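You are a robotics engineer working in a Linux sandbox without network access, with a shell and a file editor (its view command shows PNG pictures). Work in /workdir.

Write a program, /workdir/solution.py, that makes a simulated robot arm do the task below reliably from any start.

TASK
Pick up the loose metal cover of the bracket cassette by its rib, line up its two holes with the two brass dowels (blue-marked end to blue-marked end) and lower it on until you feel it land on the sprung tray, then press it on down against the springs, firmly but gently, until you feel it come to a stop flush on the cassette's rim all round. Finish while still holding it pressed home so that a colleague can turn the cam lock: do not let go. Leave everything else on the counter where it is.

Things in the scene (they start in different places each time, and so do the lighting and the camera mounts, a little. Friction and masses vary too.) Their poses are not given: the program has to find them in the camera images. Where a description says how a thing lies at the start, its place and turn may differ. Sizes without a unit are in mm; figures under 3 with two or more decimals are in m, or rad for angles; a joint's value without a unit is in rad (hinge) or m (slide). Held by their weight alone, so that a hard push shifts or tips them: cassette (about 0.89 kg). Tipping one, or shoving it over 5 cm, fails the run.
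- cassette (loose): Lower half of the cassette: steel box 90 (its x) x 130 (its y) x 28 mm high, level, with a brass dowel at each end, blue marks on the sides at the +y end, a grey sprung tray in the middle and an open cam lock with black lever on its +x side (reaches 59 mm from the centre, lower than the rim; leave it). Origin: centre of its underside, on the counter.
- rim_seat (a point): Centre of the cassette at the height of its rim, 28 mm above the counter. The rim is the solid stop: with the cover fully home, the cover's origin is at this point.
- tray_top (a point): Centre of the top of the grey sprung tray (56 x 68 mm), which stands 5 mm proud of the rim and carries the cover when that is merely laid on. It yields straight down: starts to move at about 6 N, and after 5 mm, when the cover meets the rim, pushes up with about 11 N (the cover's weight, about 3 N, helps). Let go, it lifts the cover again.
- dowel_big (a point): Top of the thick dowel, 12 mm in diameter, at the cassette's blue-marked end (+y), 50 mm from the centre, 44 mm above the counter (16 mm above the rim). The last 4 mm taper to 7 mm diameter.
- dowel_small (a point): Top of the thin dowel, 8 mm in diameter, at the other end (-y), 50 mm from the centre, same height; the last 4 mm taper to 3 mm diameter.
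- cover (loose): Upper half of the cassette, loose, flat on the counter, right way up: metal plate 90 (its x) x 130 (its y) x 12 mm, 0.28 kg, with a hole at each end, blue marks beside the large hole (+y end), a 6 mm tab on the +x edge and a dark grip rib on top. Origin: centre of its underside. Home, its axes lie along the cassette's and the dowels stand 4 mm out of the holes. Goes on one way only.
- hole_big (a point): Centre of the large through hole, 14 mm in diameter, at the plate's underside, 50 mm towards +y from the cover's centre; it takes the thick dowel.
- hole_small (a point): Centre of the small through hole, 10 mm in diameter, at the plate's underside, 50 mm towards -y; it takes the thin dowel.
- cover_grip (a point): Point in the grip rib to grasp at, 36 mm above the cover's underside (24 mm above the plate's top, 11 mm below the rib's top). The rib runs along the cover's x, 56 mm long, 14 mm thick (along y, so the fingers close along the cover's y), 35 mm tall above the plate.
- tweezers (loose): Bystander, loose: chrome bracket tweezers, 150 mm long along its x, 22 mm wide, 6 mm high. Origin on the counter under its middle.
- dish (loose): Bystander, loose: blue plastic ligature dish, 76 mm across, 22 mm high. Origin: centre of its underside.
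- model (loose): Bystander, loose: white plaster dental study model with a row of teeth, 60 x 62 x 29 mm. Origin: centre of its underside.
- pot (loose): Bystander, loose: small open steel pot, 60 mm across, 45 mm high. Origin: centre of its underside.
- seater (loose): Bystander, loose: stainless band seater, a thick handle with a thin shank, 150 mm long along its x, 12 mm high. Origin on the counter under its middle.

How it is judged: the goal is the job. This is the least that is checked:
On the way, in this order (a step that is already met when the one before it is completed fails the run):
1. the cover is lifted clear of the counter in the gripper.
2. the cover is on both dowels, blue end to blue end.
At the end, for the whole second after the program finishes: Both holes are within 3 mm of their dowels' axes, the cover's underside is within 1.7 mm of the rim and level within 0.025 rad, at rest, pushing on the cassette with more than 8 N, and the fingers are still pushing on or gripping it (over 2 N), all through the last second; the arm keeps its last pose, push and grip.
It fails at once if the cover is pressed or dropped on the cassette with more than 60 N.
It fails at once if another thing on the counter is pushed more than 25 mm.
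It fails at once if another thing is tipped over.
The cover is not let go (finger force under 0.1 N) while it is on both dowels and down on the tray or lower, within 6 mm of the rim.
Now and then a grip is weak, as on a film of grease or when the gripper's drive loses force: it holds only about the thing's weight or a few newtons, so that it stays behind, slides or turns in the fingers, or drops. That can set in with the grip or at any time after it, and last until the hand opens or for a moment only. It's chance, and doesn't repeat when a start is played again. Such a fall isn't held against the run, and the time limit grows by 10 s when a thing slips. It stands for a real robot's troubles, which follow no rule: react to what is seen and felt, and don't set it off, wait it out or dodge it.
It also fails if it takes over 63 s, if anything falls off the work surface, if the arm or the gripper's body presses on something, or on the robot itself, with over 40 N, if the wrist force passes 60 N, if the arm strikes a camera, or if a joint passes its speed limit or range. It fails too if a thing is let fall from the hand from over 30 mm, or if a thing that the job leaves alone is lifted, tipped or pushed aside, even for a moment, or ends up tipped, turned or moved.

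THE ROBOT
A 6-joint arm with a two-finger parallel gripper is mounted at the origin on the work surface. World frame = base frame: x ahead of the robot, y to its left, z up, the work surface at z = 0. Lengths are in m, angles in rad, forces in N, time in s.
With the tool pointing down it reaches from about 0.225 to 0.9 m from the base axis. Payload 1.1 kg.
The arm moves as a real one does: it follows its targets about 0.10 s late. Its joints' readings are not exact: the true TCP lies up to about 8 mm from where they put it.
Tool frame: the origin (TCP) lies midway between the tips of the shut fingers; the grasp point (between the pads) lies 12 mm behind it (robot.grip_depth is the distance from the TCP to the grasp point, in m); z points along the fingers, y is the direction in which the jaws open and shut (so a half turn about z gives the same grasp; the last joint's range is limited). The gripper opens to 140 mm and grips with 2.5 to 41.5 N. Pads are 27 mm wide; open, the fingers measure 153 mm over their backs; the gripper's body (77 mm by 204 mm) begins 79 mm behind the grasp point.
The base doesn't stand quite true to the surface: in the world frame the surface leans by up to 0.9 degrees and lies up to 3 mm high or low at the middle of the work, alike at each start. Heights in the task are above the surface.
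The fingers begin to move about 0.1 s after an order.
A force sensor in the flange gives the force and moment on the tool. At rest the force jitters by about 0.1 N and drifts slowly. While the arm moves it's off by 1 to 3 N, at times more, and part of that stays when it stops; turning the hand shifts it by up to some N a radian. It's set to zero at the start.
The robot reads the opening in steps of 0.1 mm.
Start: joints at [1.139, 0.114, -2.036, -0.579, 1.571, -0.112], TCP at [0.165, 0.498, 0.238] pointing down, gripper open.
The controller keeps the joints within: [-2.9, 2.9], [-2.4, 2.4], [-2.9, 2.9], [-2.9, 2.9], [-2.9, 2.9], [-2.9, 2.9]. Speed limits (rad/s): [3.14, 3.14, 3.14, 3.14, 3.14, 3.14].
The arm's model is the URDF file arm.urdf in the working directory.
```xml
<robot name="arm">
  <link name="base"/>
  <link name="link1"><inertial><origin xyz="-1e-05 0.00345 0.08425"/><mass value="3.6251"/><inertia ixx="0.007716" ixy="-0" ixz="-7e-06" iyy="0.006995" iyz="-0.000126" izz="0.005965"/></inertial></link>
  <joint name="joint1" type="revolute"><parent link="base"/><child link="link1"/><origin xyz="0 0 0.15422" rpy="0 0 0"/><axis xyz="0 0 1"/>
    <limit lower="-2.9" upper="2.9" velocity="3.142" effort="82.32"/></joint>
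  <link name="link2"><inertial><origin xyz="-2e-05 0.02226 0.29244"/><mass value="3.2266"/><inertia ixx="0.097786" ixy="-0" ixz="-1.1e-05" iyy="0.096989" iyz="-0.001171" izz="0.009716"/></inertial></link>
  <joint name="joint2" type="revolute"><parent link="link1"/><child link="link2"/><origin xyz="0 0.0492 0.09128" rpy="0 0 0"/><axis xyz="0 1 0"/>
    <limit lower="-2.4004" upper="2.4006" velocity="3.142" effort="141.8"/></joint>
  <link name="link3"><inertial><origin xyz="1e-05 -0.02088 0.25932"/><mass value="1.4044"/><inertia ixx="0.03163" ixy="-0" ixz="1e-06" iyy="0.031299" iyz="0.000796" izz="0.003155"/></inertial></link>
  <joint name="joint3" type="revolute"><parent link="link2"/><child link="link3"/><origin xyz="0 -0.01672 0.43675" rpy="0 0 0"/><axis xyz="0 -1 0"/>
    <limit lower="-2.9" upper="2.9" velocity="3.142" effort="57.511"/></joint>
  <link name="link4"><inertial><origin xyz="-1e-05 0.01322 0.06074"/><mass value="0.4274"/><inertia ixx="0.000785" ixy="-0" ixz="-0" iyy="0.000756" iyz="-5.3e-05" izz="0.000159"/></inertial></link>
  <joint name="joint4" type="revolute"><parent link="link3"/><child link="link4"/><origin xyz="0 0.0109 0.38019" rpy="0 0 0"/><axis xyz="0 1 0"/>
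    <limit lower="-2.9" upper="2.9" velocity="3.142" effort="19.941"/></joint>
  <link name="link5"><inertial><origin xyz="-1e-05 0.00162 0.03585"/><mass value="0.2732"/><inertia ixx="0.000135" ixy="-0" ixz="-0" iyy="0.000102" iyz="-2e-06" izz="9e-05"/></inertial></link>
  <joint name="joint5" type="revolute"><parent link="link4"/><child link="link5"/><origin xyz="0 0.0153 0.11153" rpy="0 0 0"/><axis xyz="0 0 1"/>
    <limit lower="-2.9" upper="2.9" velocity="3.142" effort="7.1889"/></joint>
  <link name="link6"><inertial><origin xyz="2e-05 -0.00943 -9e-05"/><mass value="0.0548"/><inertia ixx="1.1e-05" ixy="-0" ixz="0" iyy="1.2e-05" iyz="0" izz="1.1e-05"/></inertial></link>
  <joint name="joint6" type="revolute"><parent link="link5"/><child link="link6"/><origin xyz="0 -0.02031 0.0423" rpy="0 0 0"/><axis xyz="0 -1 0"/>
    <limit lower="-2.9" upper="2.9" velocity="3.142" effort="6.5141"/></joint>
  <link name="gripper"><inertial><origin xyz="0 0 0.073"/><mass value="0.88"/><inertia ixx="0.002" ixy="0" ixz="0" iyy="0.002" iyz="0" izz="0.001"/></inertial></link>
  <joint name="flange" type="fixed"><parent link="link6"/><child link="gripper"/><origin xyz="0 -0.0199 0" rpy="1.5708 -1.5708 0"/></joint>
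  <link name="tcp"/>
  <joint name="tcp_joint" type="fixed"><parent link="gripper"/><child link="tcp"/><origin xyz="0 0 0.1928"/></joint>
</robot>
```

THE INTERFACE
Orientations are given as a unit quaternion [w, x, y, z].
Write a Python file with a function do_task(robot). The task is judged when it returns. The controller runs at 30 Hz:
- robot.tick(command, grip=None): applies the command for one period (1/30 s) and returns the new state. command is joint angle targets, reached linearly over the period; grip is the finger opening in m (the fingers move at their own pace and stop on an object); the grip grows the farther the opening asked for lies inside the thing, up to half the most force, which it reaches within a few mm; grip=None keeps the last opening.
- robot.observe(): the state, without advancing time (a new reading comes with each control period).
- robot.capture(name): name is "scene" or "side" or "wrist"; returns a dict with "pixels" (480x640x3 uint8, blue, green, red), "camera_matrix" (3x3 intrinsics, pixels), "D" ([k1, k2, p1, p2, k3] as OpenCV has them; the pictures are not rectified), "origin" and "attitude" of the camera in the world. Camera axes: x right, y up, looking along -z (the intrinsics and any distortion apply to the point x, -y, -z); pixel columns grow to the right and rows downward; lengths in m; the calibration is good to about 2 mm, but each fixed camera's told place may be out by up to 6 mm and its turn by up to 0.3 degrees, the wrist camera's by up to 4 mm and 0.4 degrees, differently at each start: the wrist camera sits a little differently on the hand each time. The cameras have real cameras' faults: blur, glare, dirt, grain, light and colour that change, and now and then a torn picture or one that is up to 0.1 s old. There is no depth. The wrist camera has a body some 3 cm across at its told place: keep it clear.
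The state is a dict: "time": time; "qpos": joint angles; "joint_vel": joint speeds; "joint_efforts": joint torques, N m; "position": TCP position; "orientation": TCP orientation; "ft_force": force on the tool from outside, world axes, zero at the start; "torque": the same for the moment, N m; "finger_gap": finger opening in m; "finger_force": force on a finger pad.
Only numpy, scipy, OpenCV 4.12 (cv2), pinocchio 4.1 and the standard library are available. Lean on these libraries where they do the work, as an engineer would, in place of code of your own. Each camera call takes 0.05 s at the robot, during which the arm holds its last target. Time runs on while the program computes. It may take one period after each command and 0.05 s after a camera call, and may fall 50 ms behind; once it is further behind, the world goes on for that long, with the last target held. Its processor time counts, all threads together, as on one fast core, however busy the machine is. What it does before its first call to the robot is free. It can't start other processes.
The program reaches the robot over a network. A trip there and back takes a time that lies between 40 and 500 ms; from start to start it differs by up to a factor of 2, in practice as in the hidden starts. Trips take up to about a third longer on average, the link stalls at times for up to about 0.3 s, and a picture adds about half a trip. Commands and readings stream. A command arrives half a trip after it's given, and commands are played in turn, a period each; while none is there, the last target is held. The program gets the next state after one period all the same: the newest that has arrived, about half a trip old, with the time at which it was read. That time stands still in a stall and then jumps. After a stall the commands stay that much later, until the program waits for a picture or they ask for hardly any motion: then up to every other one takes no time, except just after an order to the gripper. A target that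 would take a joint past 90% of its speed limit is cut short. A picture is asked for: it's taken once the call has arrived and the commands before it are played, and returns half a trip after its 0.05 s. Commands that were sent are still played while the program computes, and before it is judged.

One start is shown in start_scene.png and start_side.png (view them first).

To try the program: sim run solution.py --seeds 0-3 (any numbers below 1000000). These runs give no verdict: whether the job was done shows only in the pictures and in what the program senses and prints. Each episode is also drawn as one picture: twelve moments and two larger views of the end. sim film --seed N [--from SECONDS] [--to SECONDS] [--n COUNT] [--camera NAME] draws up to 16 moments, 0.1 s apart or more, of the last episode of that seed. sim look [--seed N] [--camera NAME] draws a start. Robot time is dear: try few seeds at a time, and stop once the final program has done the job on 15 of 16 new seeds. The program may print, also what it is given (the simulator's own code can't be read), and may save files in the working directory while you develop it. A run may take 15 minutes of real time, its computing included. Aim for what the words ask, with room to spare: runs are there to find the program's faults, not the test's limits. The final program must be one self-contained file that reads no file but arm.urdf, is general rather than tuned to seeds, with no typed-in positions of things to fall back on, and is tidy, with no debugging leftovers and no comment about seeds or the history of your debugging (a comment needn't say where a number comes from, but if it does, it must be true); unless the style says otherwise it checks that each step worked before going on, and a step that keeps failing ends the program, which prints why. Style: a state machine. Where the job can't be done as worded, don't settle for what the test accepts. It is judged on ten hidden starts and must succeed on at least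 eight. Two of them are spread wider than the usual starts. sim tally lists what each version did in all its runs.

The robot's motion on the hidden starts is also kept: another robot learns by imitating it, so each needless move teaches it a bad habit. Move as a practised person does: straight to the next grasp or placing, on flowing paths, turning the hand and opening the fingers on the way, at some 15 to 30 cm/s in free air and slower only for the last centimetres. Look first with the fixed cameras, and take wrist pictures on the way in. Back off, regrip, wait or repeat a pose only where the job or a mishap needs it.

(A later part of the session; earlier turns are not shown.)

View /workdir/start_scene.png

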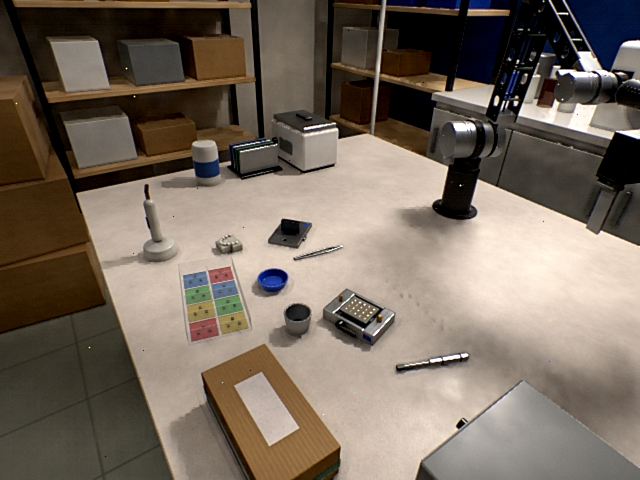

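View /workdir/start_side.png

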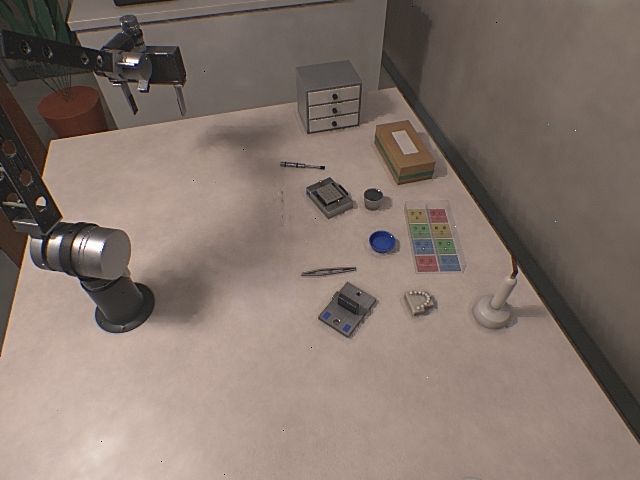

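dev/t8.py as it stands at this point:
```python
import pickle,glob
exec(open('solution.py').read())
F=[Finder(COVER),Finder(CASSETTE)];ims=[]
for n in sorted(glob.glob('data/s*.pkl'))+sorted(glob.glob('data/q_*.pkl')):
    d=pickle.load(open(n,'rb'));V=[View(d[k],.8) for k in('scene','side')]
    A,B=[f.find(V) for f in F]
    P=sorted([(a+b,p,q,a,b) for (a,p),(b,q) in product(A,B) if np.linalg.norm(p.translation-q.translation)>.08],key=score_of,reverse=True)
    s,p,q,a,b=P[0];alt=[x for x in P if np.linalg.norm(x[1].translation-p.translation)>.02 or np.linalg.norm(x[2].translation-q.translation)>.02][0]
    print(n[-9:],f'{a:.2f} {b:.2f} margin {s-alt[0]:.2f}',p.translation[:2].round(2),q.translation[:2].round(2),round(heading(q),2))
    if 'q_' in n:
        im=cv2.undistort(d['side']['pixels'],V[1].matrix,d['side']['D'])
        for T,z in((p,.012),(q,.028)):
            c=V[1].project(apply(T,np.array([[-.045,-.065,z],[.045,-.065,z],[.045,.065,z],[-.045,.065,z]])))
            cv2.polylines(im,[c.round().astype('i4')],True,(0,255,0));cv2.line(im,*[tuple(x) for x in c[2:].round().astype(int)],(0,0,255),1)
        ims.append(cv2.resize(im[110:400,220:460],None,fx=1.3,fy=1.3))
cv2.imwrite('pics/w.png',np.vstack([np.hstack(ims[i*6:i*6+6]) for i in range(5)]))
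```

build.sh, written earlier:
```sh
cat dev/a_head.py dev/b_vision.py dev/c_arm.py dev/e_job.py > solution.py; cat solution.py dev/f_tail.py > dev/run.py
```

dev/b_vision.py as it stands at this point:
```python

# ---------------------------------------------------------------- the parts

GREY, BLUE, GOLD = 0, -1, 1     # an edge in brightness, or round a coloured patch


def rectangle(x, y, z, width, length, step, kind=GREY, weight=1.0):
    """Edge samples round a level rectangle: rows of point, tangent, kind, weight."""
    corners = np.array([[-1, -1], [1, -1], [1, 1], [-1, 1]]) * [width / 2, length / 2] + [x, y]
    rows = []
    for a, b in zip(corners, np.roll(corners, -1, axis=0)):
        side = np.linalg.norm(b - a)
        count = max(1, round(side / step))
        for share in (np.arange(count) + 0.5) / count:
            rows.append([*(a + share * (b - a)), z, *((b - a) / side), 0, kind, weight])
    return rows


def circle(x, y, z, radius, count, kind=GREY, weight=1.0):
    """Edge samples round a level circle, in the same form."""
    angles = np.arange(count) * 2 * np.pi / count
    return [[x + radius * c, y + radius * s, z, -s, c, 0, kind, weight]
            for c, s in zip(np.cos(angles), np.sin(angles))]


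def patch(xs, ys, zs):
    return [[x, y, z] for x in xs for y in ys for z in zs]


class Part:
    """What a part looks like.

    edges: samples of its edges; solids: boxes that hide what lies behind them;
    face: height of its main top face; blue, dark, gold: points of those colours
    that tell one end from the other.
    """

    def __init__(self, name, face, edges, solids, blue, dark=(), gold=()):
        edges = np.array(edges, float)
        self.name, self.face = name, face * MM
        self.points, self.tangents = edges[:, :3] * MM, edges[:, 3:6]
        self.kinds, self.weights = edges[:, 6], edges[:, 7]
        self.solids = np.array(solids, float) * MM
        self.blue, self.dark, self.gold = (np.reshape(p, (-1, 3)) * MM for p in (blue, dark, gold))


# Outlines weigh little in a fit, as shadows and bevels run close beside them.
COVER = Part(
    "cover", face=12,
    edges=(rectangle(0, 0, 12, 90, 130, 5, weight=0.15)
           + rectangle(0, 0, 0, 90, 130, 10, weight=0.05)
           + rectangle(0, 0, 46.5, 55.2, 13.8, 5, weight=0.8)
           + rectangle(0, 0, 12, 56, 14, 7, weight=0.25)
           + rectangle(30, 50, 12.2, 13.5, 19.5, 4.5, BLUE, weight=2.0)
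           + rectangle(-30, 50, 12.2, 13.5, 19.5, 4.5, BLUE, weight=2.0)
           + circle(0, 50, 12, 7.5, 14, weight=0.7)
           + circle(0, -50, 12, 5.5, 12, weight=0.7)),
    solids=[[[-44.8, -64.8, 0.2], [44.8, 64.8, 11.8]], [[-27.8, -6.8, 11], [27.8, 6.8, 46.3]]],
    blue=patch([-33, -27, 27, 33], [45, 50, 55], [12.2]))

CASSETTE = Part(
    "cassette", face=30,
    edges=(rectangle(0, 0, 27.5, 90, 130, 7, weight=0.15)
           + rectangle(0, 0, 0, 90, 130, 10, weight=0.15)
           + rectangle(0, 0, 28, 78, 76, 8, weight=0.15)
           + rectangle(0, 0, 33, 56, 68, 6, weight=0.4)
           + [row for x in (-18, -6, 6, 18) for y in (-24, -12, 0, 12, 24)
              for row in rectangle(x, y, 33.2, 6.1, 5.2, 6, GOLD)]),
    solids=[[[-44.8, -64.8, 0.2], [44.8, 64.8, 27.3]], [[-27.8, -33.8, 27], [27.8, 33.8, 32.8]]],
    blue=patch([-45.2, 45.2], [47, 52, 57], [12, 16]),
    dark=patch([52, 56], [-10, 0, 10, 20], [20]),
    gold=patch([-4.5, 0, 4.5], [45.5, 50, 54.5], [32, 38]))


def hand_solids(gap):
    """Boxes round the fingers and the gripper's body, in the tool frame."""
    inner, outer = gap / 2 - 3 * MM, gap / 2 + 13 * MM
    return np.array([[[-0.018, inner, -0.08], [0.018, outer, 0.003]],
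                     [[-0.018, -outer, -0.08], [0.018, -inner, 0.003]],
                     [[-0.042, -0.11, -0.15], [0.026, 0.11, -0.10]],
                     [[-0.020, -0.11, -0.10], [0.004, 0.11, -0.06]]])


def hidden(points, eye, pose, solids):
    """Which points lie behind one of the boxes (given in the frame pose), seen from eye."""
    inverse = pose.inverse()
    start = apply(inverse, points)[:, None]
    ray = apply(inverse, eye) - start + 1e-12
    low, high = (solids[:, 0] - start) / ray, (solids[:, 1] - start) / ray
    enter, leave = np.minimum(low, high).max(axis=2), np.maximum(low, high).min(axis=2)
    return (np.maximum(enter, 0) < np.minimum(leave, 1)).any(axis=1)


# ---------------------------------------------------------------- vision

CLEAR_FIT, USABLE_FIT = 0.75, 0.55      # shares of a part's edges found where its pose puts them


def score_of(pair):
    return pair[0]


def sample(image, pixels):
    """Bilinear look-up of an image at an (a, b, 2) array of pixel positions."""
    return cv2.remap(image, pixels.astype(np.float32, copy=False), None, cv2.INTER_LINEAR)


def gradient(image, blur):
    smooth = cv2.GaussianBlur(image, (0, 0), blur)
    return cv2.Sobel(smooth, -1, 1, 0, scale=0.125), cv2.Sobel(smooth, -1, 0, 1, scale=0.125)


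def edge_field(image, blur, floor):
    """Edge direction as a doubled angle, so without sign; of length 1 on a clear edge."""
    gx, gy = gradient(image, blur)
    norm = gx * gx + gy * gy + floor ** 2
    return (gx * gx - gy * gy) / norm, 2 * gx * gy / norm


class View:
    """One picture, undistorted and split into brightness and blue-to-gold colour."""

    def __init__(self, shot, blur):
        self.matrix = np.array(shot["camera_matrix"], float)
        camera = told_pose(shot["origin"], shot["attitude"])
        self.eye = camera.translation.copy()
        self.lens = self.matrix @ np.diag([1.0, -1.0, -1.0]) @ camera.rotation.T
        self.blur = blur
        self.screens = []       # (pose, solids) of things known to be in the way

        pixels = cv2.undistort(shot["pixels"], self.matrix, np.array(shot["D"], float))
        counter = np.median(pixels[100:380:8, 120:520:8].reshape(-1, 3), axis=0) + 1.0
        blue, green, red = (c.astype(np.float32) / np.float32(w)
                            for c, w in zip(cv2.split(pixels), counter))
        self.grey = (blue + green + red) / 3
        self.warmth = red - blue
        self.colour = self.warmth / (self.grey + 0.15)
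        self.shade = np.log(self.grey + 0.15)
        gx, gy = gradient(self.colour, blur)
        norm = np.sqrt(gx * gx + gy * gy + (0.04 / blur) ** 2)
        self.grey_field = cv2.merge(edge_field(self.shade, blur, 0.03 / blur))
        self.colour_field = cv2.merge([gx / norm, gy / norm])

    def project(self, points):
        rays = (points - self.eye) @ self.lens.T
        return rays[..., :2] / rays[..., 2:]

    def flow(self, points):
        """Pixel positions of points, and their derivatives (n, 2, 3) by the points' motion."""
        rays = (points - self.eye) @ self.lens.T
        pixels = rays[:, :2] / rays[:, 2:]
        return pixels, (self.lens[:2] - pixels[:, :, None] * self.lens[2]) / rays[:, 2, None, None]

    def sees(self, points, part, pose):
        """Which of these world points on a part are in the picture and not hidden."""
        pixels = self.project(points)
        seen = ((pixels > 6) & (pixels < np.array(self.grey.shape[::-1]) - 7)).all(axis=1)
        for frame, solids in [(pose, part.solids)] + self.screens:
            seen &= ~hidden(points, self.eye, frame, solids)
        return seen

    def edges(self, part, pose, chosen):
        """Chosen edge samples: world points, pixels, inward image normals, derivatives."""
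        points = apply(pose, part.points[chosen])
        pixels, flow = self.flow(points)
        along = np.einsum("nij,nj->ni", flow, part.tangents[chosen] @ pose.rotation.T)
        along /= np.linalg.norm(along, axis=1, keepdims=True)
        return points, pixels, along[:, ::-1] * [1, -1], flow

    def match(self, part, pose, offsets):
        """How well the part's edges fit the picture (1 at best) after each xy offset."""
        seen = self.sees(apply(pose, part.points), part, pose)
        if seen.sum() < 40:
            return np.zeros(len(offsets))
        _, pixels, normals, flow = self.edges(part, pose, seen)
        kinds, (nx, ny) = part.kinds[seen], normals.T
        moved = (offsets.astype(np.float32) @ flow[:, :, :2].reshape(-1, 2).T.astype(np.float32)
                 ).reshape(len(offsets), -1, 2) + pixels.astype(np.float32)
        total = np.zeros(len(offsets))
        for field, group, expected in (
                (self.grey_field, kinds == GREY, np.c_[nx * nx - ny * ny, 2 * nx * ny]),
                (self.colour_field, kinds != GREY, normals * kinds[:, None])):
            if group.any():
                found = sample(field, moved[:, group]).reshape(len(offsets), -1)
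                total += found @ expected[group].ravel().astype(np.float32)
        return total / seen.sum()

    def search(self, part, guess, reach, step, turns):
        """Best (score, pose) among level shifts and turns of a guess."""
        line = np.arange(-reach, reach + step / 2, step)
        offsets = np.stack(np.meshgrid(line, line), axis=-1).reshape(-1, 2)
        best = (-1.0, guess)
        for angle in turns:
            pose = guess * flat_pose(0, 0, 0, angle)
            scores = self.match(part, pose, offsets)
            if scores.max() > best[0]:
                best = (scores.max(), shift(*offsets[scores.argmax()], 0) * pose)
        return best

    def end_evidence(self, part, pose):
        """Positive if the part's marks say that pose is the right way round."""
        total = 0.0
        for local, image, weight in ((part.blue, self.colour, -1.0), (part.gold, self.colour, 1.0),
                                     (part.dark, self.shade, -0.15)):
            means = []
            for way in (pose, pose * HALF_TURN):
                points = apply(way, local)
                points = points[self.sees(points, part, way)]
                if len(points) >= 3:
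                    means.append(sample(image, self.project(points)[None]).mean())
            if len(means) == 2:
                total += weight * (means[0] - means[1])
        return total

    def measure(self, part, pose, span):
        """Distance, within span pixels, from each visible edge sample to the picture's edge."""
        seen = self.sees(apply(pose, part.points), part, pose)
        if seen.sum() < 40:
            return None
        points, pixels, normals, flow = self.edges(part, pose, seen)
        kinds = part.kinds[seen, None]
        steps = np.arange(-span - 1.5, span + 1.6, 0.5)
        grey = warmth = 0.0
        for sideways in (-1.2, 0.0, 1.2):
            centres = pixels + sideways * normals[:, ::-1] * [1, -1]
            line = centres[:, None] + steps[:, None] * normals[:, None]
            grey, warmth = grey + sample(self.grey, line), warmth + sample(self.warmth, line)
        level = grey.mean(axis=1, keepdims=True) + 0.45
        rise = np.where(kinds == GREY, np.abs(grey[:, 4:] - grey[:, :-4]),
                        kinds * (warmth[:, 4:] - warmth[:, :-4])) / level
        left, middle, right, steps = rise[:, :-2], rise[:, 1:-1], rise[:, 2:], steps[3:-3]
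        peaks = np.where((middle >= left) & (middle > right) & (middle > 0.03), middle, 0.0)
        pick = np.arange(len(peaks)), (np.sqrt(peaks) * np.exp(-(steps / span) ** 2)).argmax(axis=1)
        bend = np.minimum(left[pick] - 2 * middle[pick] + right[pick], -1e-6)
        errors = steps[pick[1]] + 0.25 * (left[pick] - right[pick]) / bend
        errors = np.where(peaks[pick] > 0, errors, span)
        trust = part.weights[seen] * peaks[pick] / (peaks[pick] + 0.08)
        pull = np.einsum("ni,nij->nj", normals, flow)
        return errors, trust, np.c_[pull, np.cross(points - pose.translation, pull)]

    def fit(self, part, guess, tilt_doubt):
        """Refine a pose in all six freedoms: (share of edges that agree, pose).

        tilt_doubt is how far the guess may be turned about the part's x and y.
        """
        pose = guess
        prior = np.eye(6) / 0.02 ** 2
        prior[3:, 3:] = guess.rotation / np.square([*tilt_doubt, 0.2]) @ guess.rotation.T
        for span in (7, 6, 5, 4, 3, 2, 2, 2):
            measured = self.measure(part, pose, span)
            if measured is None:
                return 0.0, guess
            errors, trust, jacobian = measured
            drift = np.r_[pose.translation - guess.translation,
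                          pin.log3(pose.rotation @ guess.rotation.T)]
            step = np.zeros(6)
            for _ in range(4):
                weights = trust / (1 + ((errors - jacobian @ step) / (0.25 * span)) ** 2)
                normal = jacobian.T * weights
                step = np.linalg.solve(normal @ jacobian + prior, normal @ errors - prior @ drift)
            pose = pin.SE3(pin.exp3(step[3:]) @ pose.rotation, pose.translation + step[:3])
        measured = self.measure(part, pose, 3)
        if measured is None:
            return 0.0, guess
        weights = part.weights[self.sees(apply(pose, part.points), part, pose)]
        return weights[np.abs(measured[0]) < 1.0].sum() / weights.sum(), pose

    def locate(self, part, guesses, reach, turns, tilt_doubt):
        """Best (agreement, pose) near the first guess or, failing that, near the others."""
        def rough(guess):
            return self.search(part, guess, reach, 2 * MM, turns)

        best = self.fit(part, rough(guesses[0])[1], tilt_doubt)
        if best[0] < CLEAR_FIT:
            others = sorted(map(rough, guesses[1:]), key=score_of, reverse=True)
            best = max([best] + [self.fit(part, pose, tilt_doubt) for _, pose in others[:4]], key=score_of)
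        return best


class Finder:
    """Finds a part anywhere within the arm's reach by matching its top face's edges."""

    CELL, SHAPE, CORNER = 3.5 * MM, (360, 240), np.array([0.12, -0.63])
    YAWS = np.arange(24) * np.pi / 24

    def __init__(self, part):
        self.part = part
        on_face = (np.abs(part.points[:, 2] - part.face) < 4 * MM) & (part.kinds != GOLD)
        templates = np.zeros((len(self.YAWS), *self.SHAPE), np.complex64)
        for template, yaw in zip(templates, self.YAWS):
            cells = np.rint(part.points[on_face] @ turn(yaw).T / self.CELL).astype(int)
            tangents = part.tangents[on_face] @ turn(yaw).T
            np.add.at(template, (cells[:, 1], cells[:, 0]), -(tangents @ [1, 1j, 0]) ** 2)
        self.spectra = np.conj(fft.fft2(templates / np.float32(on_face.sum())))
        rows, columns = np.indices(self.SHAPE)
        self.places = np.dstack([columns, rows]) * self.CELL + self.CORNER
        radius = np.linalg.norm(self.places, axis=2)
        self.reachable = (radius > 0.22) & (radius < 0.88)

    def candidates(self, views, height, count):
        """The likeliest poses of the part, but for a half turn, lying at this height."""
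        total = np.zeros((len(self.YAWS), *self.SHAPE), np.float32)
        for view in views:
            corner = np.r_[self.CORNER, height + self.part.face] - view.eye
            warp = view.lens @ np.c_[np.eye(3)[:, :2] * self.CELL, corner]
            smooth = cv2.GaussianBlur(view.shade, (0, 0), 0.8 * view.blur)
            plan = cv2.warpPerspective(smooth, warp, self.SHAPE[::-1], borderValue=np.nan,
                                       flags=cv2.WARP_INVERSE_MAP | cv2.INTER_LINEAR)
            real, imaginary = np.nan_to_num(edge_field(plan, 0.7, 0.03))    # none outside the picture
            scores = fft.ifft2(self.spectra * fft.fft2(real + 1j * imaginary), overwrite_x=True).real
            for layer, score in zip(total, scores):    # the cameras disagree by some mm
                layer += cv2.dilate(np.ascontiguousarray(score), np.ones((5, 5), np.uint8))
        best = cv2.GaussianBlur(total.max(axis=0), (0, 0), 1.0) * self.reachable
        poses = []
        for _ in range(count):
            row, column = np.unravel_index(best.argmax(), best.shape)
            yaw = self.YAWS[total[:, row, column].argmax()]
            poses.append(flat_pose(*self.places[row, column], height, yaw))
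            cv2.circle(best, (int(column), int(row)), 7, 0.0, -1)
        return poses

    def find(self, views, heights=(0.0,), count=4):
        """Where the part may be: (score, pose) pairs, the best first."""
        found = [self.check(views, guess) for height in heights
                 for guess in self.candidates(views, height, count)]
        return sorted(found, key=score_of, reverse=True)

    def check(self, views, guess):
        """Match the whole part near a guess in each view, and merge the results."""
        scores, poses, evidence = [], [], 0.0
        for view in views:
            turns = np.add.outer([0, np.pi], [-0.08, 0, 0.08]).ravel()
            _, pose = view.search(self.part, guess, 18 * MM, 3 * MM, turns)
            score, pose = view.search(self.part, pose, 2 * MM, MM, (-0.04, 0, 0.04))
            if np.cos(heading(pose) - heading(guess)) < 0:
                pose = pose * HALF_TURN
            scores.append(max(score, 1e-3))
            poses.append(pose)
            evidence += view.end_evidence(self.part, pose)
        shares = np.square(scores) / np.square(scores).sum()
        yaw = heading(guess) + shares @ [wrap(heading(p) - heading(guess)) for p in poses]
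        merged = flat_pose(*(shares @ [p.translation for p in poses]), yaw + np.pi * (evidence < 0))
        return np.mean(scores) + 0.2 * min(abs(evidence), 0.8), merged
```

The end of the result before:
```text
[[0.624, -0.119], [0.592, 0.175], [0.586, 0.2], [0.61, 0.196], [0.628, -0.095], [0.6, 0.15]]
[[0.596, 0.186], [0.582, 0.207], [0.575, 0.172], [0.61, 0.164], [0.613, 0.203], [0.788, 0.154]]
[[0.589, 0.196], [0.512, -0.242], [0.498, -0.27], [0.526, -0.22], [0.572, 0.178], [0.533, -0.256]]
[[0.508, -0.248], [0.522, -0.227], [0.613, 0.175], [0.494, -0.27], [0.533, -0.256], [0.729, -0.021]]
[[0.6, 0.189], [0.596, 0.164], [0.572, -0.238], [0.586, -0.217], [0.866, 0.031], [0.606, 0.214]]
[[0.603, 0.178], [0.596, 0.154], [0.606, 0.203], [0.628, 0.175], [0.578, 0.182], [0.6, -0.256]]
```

```bash
cd /workdir; export OMP_NUM_THREADS=1 OPENBLAS_NUM_THREADS=1; sed -i 's/(int(column), int(row)), 7, 0.0, -1)/(int(column), int(row)), 16, 0.0, -1)    # one candidate to a thing/' dev/b_vision.py; sh dev/build.sh; python dev/t8.py
```

View /workdir/pics/w.png

```text
ta/s0.pkl 0.88 0.71 margin 0.51 [ 0.62 -0.12] [0.59 0.19] 0.46
ta/s1.pkl 0.90 0.66 margin 0.49 [0.59 0.19] [ 0.51 -0.24] -0.5
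a/s10.pkl 0.92 0.66 margin 0.45 [0.6  0.12] [ 0.58 -0.23] -0.35
a/s11.pkl 0.82 0.69 margin 0.43 [0.48 0.34] [ 0.45 -0.31] -0.48
a/s12.pkl 0.91 0.64 margin 0.49 [ 0.62 -0.16] [0.47 0.15] -0.22
a/s13.pkl 0.81 0.61 margin 0.41 [ 0.46 -0.22] [0.61 0.22] -0.32
a/s14.pkl 0.77 0.67 margin 0.41 [0.54 0.14] [ 0.46 -0.13] -0.46
a/s15.pkl 0.90 0.69 margin 0.55 [ 0.51 -0.28] [0.63 0.24] 0.35
a/s16.pkl 0.86 0.61 margin 0.42 [0.41 0.28] [ 0.54 -0.31] -0.16
a/s17.pkl 0.69 0.58 margin 0.42 [ 0.58 -0.24] [0.6  0.18] -0.17
a/s18.pkl 0.88 0.67 margin 0.51 [ 0.44 -0.27] [0.57 0.26] -0.39
a/s19.pkl 0.89 0.62 margin 0.36 [ 0.44 -0.07] [0.52 0.22] -0.43
ta/s2.pkl 0.91 0.69 margin 0.50 [ 0.56 -0.18] [0.56 0.17] 0.09
ta/s3.pkl 0.86 0.59 margin 0.44 [0.55 0.27] [ 0.52 -0.27] -0.41
ta/s4.pkl 0.89 0.64 margin 0.48 [ 0.62 -0.17] [0.48 0.18] -0.22
ta/s5.pkl 0.84 0.70 margin 0.47 [0.59 0.24] [ 0.58 -0.23] -0.43
ta/s6.pkl 0.82 0.64 margin 0.35 [0.56 0.3 ] [ 0.63 -0.13] -0.13
ta/s7.pkl 0.90 0.69 margin 0.50 [ 0.49 -0.06] [0.59 0.27] -0.27
ta/s8.pkl 0.87 0.60 margin 0.43 [ 0.55 -0.18] [0.46 0.35] 0.28
ta/s9.pkl 0.71 0.65 margin 0.33 [0.64 0.29] [ 0.48 -0.15] 0.27
45455.pkl 0.81 0.63 margin 0.44 [ 0.51 -0.1 ] [0.49 0.07] 0.35
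36292.pkl 0.90 0.67 margin 0.45 [0.61 0.11] [ 0.41 -0.25] -0.21
53656.pkl 0.89 0.66 margin 0.48 [0.49 0.31] [ 0.59 -0.16] -0.47
18408.pkl 0.80 0.65 margin 0.39 [ 0.59 -0.31] [0.44 0.14] 0.09
79989.pkl 0.82 0.65 margin 0.38 [0.49 0.17] [ 0.56 -0.21] -0.39
75615.pkl 0.84 0.69 margin 0.53 [ 0.64 -0.18] [0.68 0.05] -0.04
81453.pkl 0.87 0.68 margin 0.37 [0.57 0.07] [ 0.54 -0.21] 0.23
72807.pkl 0.90 0.63 margin 0.36 [0.53 0.08] [ 0.47 -0.2 ] -0.0
31697.pkl 0.87 0.66 margin 0.45 [0.39 0.16] [ 0.6  -0.27] -0.14
15472.pkl 0.88 0.68 margin 0.52 [ 0.55 -0.09] [0.42 0.24] -0.0
58143.pkl 0.86 0.64 margin 0.45 [0.64 0.08] [ 0.46 -0.15] 0.13
42165.pkl 0.80 0.63 margin 0.48 [ 0.62 -0.22] [0.57 0.13] -0.17
21183.pkl 0.86 0.64 margin 0.43 [ 0.61 -0.27] [0.45 0.09] 0.32
47958.pkl 0.87 0.66 margin 0.43 [0.57 0.16] [ 0.6  -0.05] -0.46
05451.pkl 0.83 0.64 margin 0.45 [ 0.46 -0.35] [0.43 0.25] 0.2
70239.pkl 0.88 0.66 margin 0.44 [0.44 0.23] [ 0.49 -0.21] 0.09
20194.pkl 0.88 0.66 margin 0.34 [0.43 0.29] [ 0.66 -0.15] -0.16
66234.pkl 0.92 0.69 margin 0.52 [0.58 0.21] [ 0.48 -0.27] 0.46
35740.pkl 0.78 0.69 margin 0.47 [0.59 0.07] [ 0.59 -0.25] -0.35
08486.pkl 0.91 0.66 margin 0.44 [ 0.62 -0.15] [0.64 0.16] -0.28
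95164.pkl 0.90 0.68 margin 0.37 [0.46 0.12] [ 0.59 -0.18] 0.17
71189.pkl 0.86 0.64 margin 0.46 [0.55 0.31] [ 0.63 -0.09] 0.07
72221.pkl 0.88 0.65 margin 0.39 [0.52 0.18] [ 0.53 -0.33] -0.3
64554.pkl 0.80 0.59 margin 0.38 [ 0.46 -0.22] [0.56 0.15] -0.3
82712.pkl 0.80 0.60 margin 0.32 [ 0.6  -0.07] [0.48 0.28] 0.26
98249.pkl 0.90 0.65 margin 0.43 [0.44 0.33] [ 0.56 -0.24] -0.33
74785.pkl 0.88 0.71 margin 0.46 [0.56 0.12] [ 0.47 -0.22] 0.47
19024.pkl 0.92 0.70 margin 0.44 [0.6  0.22] [ 0.5  -0.29] 0.39
06964.pkl 0.84 0.66 margin 0.42 [ 0.46 -0.08] [0.52 0.26] -0.09
42873.pkl 0.84 0.69 margin 0.46 [ 0.54 -0.22] [0.56 0.28] 0.41
```

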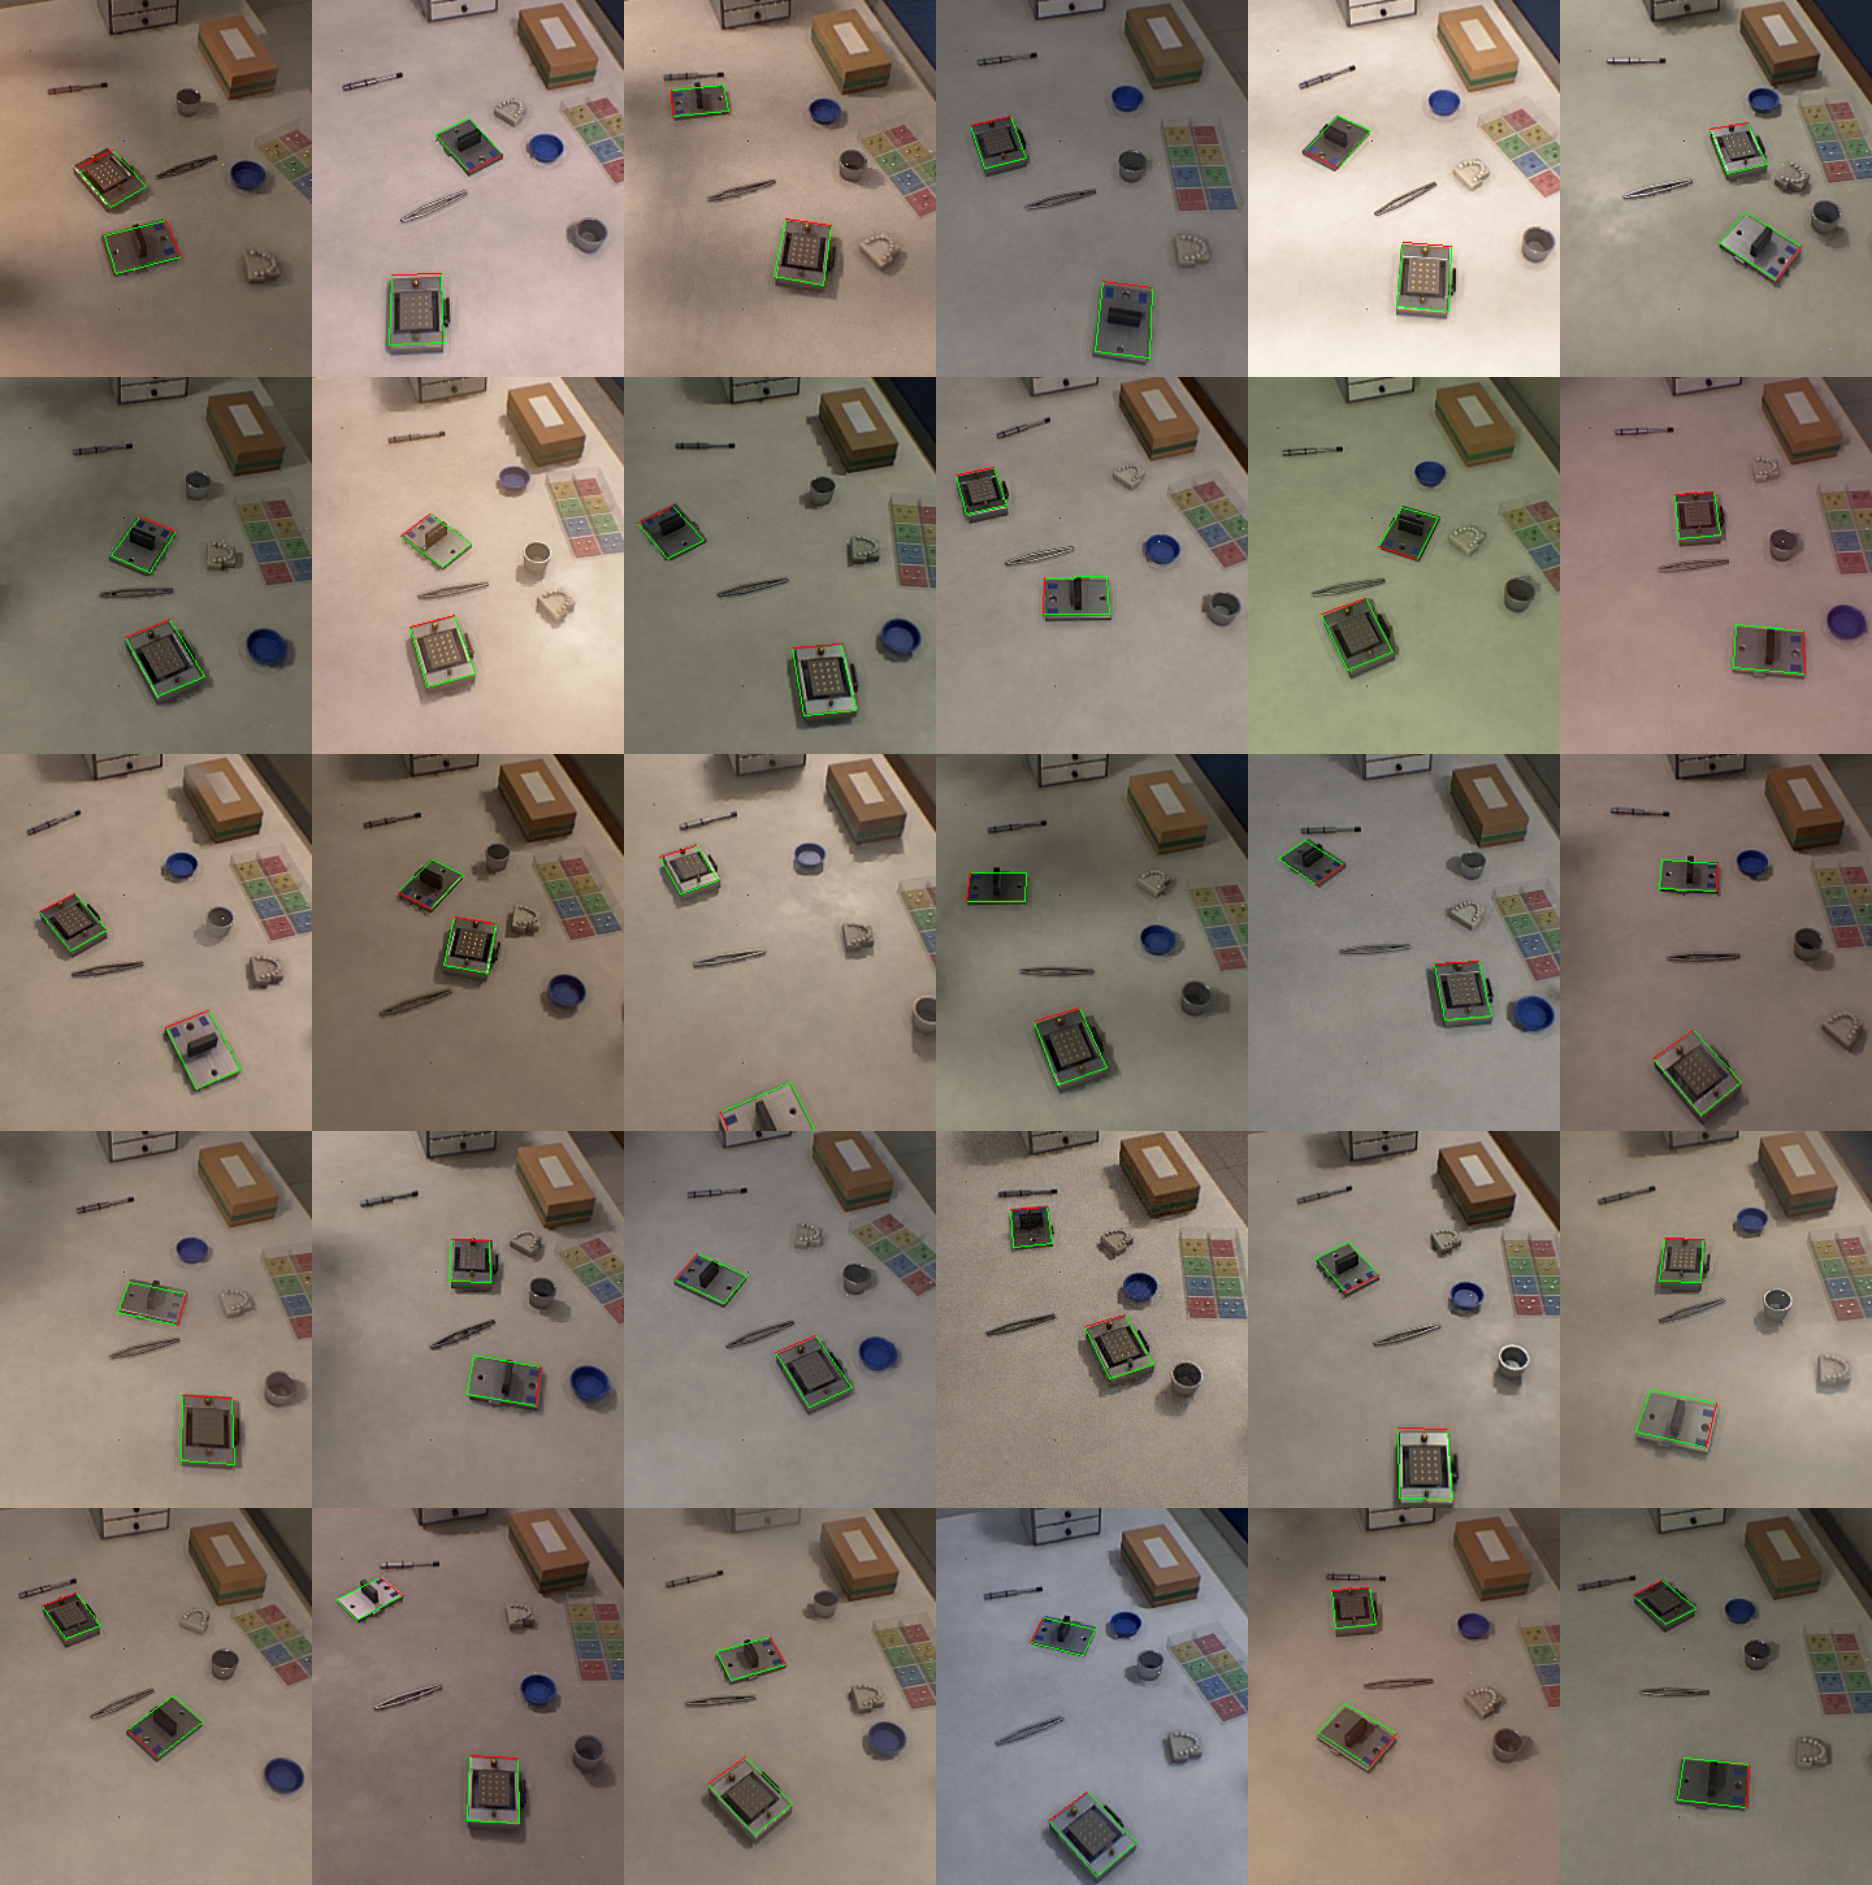

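```bash
cd /workdir; sed -n '1,/^# -* the job/p' solution.py | sed -n '125,420p'; awk 'length>110' solution.py; python -m pyflakes solution.py 2>&1 | head
```

```bash
cd /workdir; sim run solution.py --seeds 200-207
```

```text
    "cassette", face=30,
    edges=(rectangle(0, 0, 27.5, 90, 130, 7, weight=0.15)
           + rectangle(0, 0, 0, 90, 130, 10, weight=0.15)
           + rectangle(0, 0, 28, 78, 76, 8, weight=0.15)
           + rectangle(0, 0, 33, 56, 68, 6, weight=0.4)
           + [row for x in (-18, -6, 6, 18) for y in (-24, -12, 0, 12, 24)
              for row in rectangle(x, y, 33.2, 6.1, 5.2, 6, GOLD)]),
    solids=[[[-44.8, -64.8, 0.2], [44.8, 64.8, 27.3]], [[-27.8, -33.8, 27], [27.8, 33.8, 32.8]]],
    blue=patch([-45.2, 45.2], [47, 52, 57], [12, 16]),
    dark=patch([52, 56], [-10, 0, 10, 20], [20]),
    gold=patch([-4.5, 0, 4.5], [45.5, 50, 54.5], [32, 38]))


def hand_solids(gap):
    """Boxes round the fingers and the gripper's body, in the tool frame."""
    inner, outer = gap / 2 - 3 * MM, gap / 2 + 13 * MM
    return np.array([[[-0.018, inner, -0.08], [0.018, outer, 0.003]],
                     [[-0.018, -outer, -0.08], [0.018, -inner, 0.003]],
                     [[-0.042, -0.11, -0.15], [0.026, 0.11, -0.10]],
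                     [[-0.020, -0.11, -0.10], [0.004, 0.11, -0.06]]])


def hidden(points, eye, pose, solids):
    """Which points lie behind one of the boxes (given in the frame pose), seen from eye."""
    inverse = pose.inverse()
    start = apply(inverse, points)[:, None]
    ray = apply(inverse, eye) - start + 1e-12
    low, high = (solids[:, 0] - start) / ray, (solids[:, 1] - start) / ray
    enter, leave = np.minimum(low, high).max(axis=2), np.maximum(low, high).min(axis=2)
    return (np.maximum(enter, 0) < np.minimum(leave, 1)).any(axis=1)


# ---------------------------------------------------------------- vision

CLEAR_FIT, USABLE_FIT = 0.75, 0.55      # shares of a part's edges found where its pose puts them


def score_of(pair):
    return pair[0]


def sample(image, pixels):
    """Bilinear look-up of an image at an (a, b, 2) array of pixel positions."""
    return cv2.remap(image, pixels.astype(np.float32, copy=False), None, cv2.INTER_LINEAR)


def gradient(image, blur):
    smooth = cv2.GaussianBlur(image, (0, 0), blur)
    return cv2.Sobel(smooth, -1, 1, 0, scale=0.125), cv2.Sobel(smooth, -1, 0, 1, scale=0.125)


def edge_field(image, blur, floor):
    """Edge direction as a doubled angle, so without sign; of length 1 on a clear edge."""
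    gx, gy = gradient(image, blur)
    norm = gx * gx + gy * gy + floor ** 2
    return (gx * gx - gy * gy) / norm, 2 * gx * gy / norm


class View:
    """One picture, undistorted and split into brightness and blue-to-gold colour."""

    def __init__(self, shot, blur):
        self.matrix = np.array(shot["camera_matrix"], float)
        camera = told_pose(shot["origin"], shot["attitude"])
        self.eye = camera.translation.copy()
        self.lens = self.matrix @ np.diag([1.0, -1.0, -1.0]) @ camera.rotation.T
        self.blur = blur
        self.screens = []       # (pose, solids) of things known to be in the way

        pixels = cv2.undistort(shot["pixels"], self.matrix, np.array(shot["D"], float))
        counter = np.median(pixels[100:380:8, 120:520:8].reshape(-1, 3), axis=0) + 1.0
        blue, green, red = (c.astype(np.float32) / np.float32(w)
                            for c, w in zip(cv2.split(pixels), counter))
        self.grey = (blue + green + red) / 3
        self.warmth = red - blue
        self.colour = self.warmth / (self.grey + 0.15)
        self.shade = np.log(self.grey + 0.15)
        gx, gy = gradient(self.colour, blur)
        norm = np.sqrt(gx * gx + gy * gy + (0.04 / blur) ** 2)
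        self.grey_field = cv2.merge(edge_field(self.shade, blur, 0.03 / blur))
        self.colour_field = cv2.merge([gx / norm, gy / norm])

    def project(self, points):
        rays = (points - self.eye) @ self.lens.T
        return rays[..., :2] / rays[..., 2:]

    def flow(self, points):
        """Pixel positions of points, and their derivatives (n, 2, 3) by the points' motion."""
        rays = (points - self.eye) @ self.lens.T
        pixels = rays[:, :2] / rays[:, 2:]
        return pixels, (self.lens[:2] - pixels[:, :, None] * self.lens[2]) / rays[:, 2, None, None]

    def sees(self, points, part, pose):
        """Which of these world points on a part are in the picture and not hidden."""
        pixels = self.project(points)
        seen = ((pixels > 6) & (pixels < np.array(self.grey.shape[::-1]) - 7)).all(axis=1)
        for frame, solids in [(pose, part.solids)] + self.screens:
            seen &= ~hidden(points, self.eye, frame, solids)
        return seen

    def edges(self, part, pose, chosen):
        """Chosen edge samples: world points, pixels, inward image normals, derivatives."""
        points = apply(pose, part.points[chosen])
        pixels, flow = self.flow(points)
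        along = np.einsum("nij,nj->ni", flow, part.tangents[chosen] @ pose.rotation.T)
        along /= np.linalg.norm(along, axis=1, keepdims=True)
        return points, pixels, along[:, ::-1] * [1, -1], flow

    def match(self, part, pose, offsets):
        """How well the part's edges fit the picture (1 at best) after each xy offset."""
        seen = self.sees(apply(pose, part.points), part, pose)
        if seen.sum() < 40:
            return np.zeros(len(offsets))
        _, pixels, normals, flow = self.edges(part, pose, seen)
        kinds, (nx, ny) = part.kinds[seen], normals.T
        moved = (offsets.astype(np.float32) @ flow[:, :, :2].reshape(-1, 2).T.astype(np.float32)
                 ).reshape(len(offsets), -1, 2) + pixels.astype(np.float32)
        total = np.zeros(len(offsets))
        for field, group, expected in (
                (self.grey_field, kinds == GREY, np.c_[nx * nx - ny * ny, 2 * nx * ny]),
                (self.colour_field, kinds != GREY, normals * kinds[:, None])):
            if group.any():
                found = sample(field, moved[:, group]).reshape(len(offsets), -1)
                total += found @ expected[group].ravel().astype(np.float32)
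        return total / seen.sum()

    def search(self, part, guess, reach, step, turns):
        """Best (score, pose) among level shifts and turns of a guess."""
        line = np.arange(-reach, reach + step / 2, step)
        offsets = np.stack(np.meshgrid(line, line), axis=-1).reshape(-1, 2)
        best = (-1.0, guess)
        for angle in turns:
            pose = guess * flat_pose(0, 0, 0, angle)
            scores = self.match(part, pose, offsets)
            if scores.max() > best[0]:
                best = (scores.max(), shift(*offsets[scores.argmax()], 0) * pose)
        return best

    def end_evidence(self, part, pose):
        """Positive if the part's marks say that pose is the right way round."""
        total = 0.0
        for local, image, weight in ((part.blue, self.colour, -1.0), (part.gold, self.colour, 1.0),
                                     (part.dark, self.shade, -0.15)):
            means = []
            for way in (pose, pose * HALF_TURN):
                points = apply(way, local)
                points = points[self.sees(points, part, way)]
                if len(points) >= 3:
                    means.append(sample(image, self.project(points)[None]).mean())
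            if len(means) == 2:
                total += weight * (means[0] - means[1])
        return total

    def measure(self, part, pose, span):
        """Distance, within span pixels, from each visible edge sample to the picture's edge."""
        seen = self.sees(apply(pose, part.points), part, pose)
        if seen.sum() < 40:
            return None
        points, pixels, normals, flow = self.edges(part, pose, seen)
        kinds = part.kinds[seen, None]
        steps = np.arange(-span - 1.5, span + 1.6, 0.5)
        grey = warmth = 0.0
        for sideways in (-1.2, 0.0, 1.2):
            centres = pixels + sideways * normals[:, ::-1] * [1, -1]
            line = centres[:, None] + steps[:, None] * normals[:, None]
            grey, warmth = grey + sample(self.grey, line), warmth + sample(self.warmth, line)
        level = grey.mean(axis=1, keepdims=True) + 0.45
        rise = np.where(kinds == GREY, np.abs(grey[:, 4:] - grey[:, :-4]),
                        kinds * (warmth[:, 4:] - warmth[:, :-4])) / level
        left, middle, right, steps = rise[:, :-2], rise[:, 1:-1], rise[:, 2:], steps[3:-3]
        peaks = np.where((middle >= left) & (middle > right) & (middle > 0.03), middle, 0.0)
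        pick = np.arange(len(peaks)), (np.sqrt(peaks) * np.exp(-(steps / span) ** 2)).argmax(axis=1)
        bend = np.minimum(left[pick] - 2 * middle[pick] + right[pick], -1e-6)
        errors = steps[pick[1]] + 0.25 * (left[pick] - right[pick]) / bend
        errors = np.where(peaks[pick] > 0, errors, span)
        trust = part.weights[seen] * peaks[pick] / (peaks[pick] + 0.08)
        pull = np.einsum("ni,nij->nj", normals, flow)
        return errors, trust, np.c_[pull, np.cross(points - pose.translation, pull)]

    def fit(self, part, guess, tilt_doubt):
        """Refine a pose in all six freedoms: (share of edges that agree, pose).

        tilt_doubt is how far the guess may be turned about the part's x and y.
        """
        pose = guess
        prior = np.eye(6) / 0.02 ** 2
        prior[3:, 3:] = guess.rotation / np.square([*tilt_doubt, 0.2]) @ guess.rotation.T
        for span in (7, 6, 5, 4, 3, 2, 2, 2):
            measured = self.measure(part, pose, span)
            if measured is None:
                return 0.0, guess
            errors, trust, jacobian = measured
            drift = np.r_[pose.translation - guess.translation,
                          pin.log3(pose.rotation @ guess.rotation.T)]
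            step = np.zeros(6)
            for _ in range(4):
                weights = trust / (1 + ((errors - jacobian @ step) / (0.25 * span)) ** 2)
                normal = jacobian.T * weights
                step = np.linalg.solve(normal @ jacobian + prior, normal @ errors - prior @ drift)
            pose = pin.SE3(pin.exp3(step[3:]) @ pose.rotation, pose.translation + step[:3])
        measured = self.measure(part, pose, 3)
        if measured is None:
            return 0.0, guess
        weights = part.weights[self.sees(apply(pose, part.points), part, pose)]
        return weights[np.abs(measured[0]) < 1.0].sum() / weights.sum(), pose

    def locate(self, part, guesses, reach, turns, tilt_doubt):
        """Best (agreement, pose) near the first guess or, failing that, near the others."""
        def rough(guess):
            return self.search(part, guess, reach, 2 * MM, turns)

        best = self.fit(part, rough(guesses[0])[1], tilt_doubt)
        if best[0] < CLEAR_FIT:
            others = sorted(map(rough, guesses[1:]), key=score_of, reverse=True)
            best = max([best] + [self.fit(part, pose, tilt_doubt) for _, pose in others[:4]], key=score_of)
        return best


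class Finder:
    """Finds a part anywhere within the arm's reach by matching its top face's edges."""

    CELL, SHAPE, CORNER = 3.5 * MM, (360, 240), np.array([0.12, -0.63])
    YAWS = np.arange(24) * np.pi / 24

    def __init__(self, part):
        self.part = part
        on_face = (np.abs(part.points[:, 2] - part.face) < 4 * MM) & (part.kinds != GOLD)
        templates = np.zeros((len(self.YAWS), *self.SHAPE), np.complex64)
        for template, yaw in zip(templates, self.YAWS):
            cells = np.rint(part.points[on_face] @ turn(yaw).T / self.CELL).astype(int)
            tangents = part.tangents[on_face] @ turn(yaw).T
            np.add.at(template, (cells[:, 1], cells[:, 0]), -(tangents @ [1, 1j, 0]) ** 2)
        self.spectra = np.conj(fft.fft2(templates / np.float32(on_face.sum())))
        rows, columns = np.indices(self.SHAPE)
        self.places = np.dstack([columns, rows]) * self.CELL + self.CORNER
        radius = np.linalg.norm(self.places, axis=2)
        self.reachable = (radius > 0.22) & (radius < 0.88)

    def candidates(self, views, height, count):
        """The likeliest poses of the part, but for a half turn, lying at this height."""
        total = np.zeros((len(self.YAWS), *self.SHAPE), np.float32)
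        for view in views:
            corner = np.r_[self.CORNER, height + self.part.face] - view.eye
            warp = view.lens @ np.c_[np.eye(3)[:, :2] * self.CELL, corner]
            smooth = cv2.GaussianBlur(view.shade, (0, 0), 0.8 * view.blur)
            plan = cv2.warpPerspective(smooth, warp, self.SHAPE[::-1], borderValue=np.nan,
                                       flags=cv2.WARP_INVERSE_MAP | cv2.INTER_LINEAR)
            real, imaginary = np.nan_to_num(edge_field(plan, 0.7, 0.03))    # none outside the picture
            scores = fft.ifft2(self.spectra * fft.fft2(real + 1j * imaginary), overwrite_x=True).real
            for layer, score in zip(total, scores):    # the cameras disagree by some mm
                layer += cv2.dilate(np.ascontiguousarray(score), np.ones((5, 5), np.uint8))
        best = cv2.GaussianBlur(total.max(axis=0), (0, 0), 1.0) * self.reachable
        poses = []
        for _ in range(count):
            row, column = np.unravel_index(best.argmax(), best.shape)
            yaw = self.YAWS[total[:, row, column].argmax()]
            poses.append(flat_pose(*self.places[row, column], height, yaw))
            cv2.circle(best, (int(column), int(row)), 16, 0.0, -1)    # one candidate to a thing
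        return poses

    def find(self, views, heights=(0.0,), count=4):
        """Where the part may be: (score, pose) pairs, the best first."""
        found = [self.check(views, guess) for height in heights
                 for guess in self.candidates(views, height, count)]
        return sorted(found, key=score_of, reverse=True)

    def check(self, views, guess):
        """Match the whole part near a guess in each view, and merge the results."""
        scores, poses, evidence = [], [], 0.0
        for view in views:
            turns = np.add.outer([0, np.pi], [-0.08, 0, 0.08]).ravel()
            _, pose = view.search(self.part, guess, 18 * MM, 3 * MM, turns)
            score, pose = view.search(self.part, pose, 2 * MM, MM, (-0.04, 0, 0.04))
            if np.cos(heading(pose) - heading(guess)) < 0:
                pose = pose * HALF_TURN
            scores.append(max(score, 1e-3))
            poses.append(pose)
            evidence += view.end_evidence(self.part, pose)
        shares = np.square(scores) / np.square(scores).sum()
        yaw = heading(guess) + shares @ [wrap(heading(p) - heading(guess)) for p in poses]
        merged = flat_pose(*(shares @ [p.translation for p in poses]), yaw + np.pi * (evidence < 0))
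        return np.mean(scores) + 0.2 * min(abs(evidence), 0.8), merged


# ---------------------------------------------------------------- the arm

PERIOD = 1 / 30
SPEED, TURN_RATE, RAMP = 0.28, 2.0, 0.4       # in free air: m/s, rad/s, s to get up to speed
WRIST_RANGE = 2.85
SENSOR_TO_TCP = 0.1928
POINT_DOWN = np.diag([1.0, -1.0, -1.0])
XY_TURN, HEIGHT = np.array([1, 1, 0, 1, 1, 1]), np.array([0, 0, 1, 0, 0, 0])


class Abort(Exception):
    """The job can't go on; the message says why."""
```

```text
seed 200: ran (12.0 s, 0.18 s of it while the program computed)
  peaks (forces smoothed over 0.04 s; joint_speed as a share of its limit): {'wrist_N': 19.03, 'joint_speed': 0.34}
  printed:
    The cover is home, held down with 21 N.
seed 201: ran (11.63 s, 0.2 s of it while the program computed)
  peaks (forces smoothed over 0.04 s; joint_speed as a share of its limit): {'wrist_N': 18.16, 'joint_speed': 0.34}
  printed:
    The cover is home, held down with 20 N.
seed 202: ran (12.4 s, 0.19 s of it while the program computed)
  peaks (forces smoothed over 0.04 s; joint_speed as a share of its limit): {'wrist_N': 22.59, 'joint_speed': 0.42}
  printed:
    The cover is home, held down with 23 N.
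seed 203: ran (12.02 s, 0.2 s of it while the program computed)
  peaks (forces smoothed over 0.04 s; joint_speed as a share of its limit): {'wrist_N': 21.55, 'joint_speed': 0.41}
  printed:
    The cover is home, held down with 22 N.
seed 204: ran (11.32 s, 0.17 s of it while the program computed)
  peaks (forces smoothed over 0.04 s; joint_speed as a share of its limit): {'wrist_N': 24.34, 'joint_speed': 0.18}
  printed:
    The cover is home, held down with 25 N.
seed 205: ran (11.47 s, 0.21 s of it while the program computed)
  peaks (forces smoothed over 0.04 s; joint_speed as a share of its limit): {'wrist_N': 22.64, 'joint_speed': 0.47}
  printed:
    The cover is home, held down with 22 N.
seed 206: ran (12.03 s, 0.2 s of it while the program computed)
  peaks (forces smoothed over 0.04 s; joint_speed as a share of its limit): {'wrist_N': 19.1, 'joint_speed': 0.32}
  printed:
    The cover is home, held down with 21 N.
seed 207: ran (12.12 s, 0.21 s of it while the program computed)
  peaks (forces smoothed over 0.04 s; joint_speed as a share of its limit): {'wrist_N': 19.05, 'joint_speed': 0.74}
  printed:
    The cover is home, held down with 21 N.
seed 200 drawn, picture: /workdir/pics/film_79_200.png
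seed 201 drawn, picture: /workdir/pics/film_79_201.png
seed 202 drawn, picture: /workdir/pics/film_79_202.png
seed 203 drawn, picture: /workdir/pics/film_79_203.png
seed 204 drawn, picture: /workdir/pics/film_79_204.png
seed 205 drawn, picture: /workdir/pics/film_79_205.png
seed 206 drawn, picture: /workdir/pics/film_79_206.png
seed 207 drawn, picture: /workdir/pics/film_79_207.png
8 run
```

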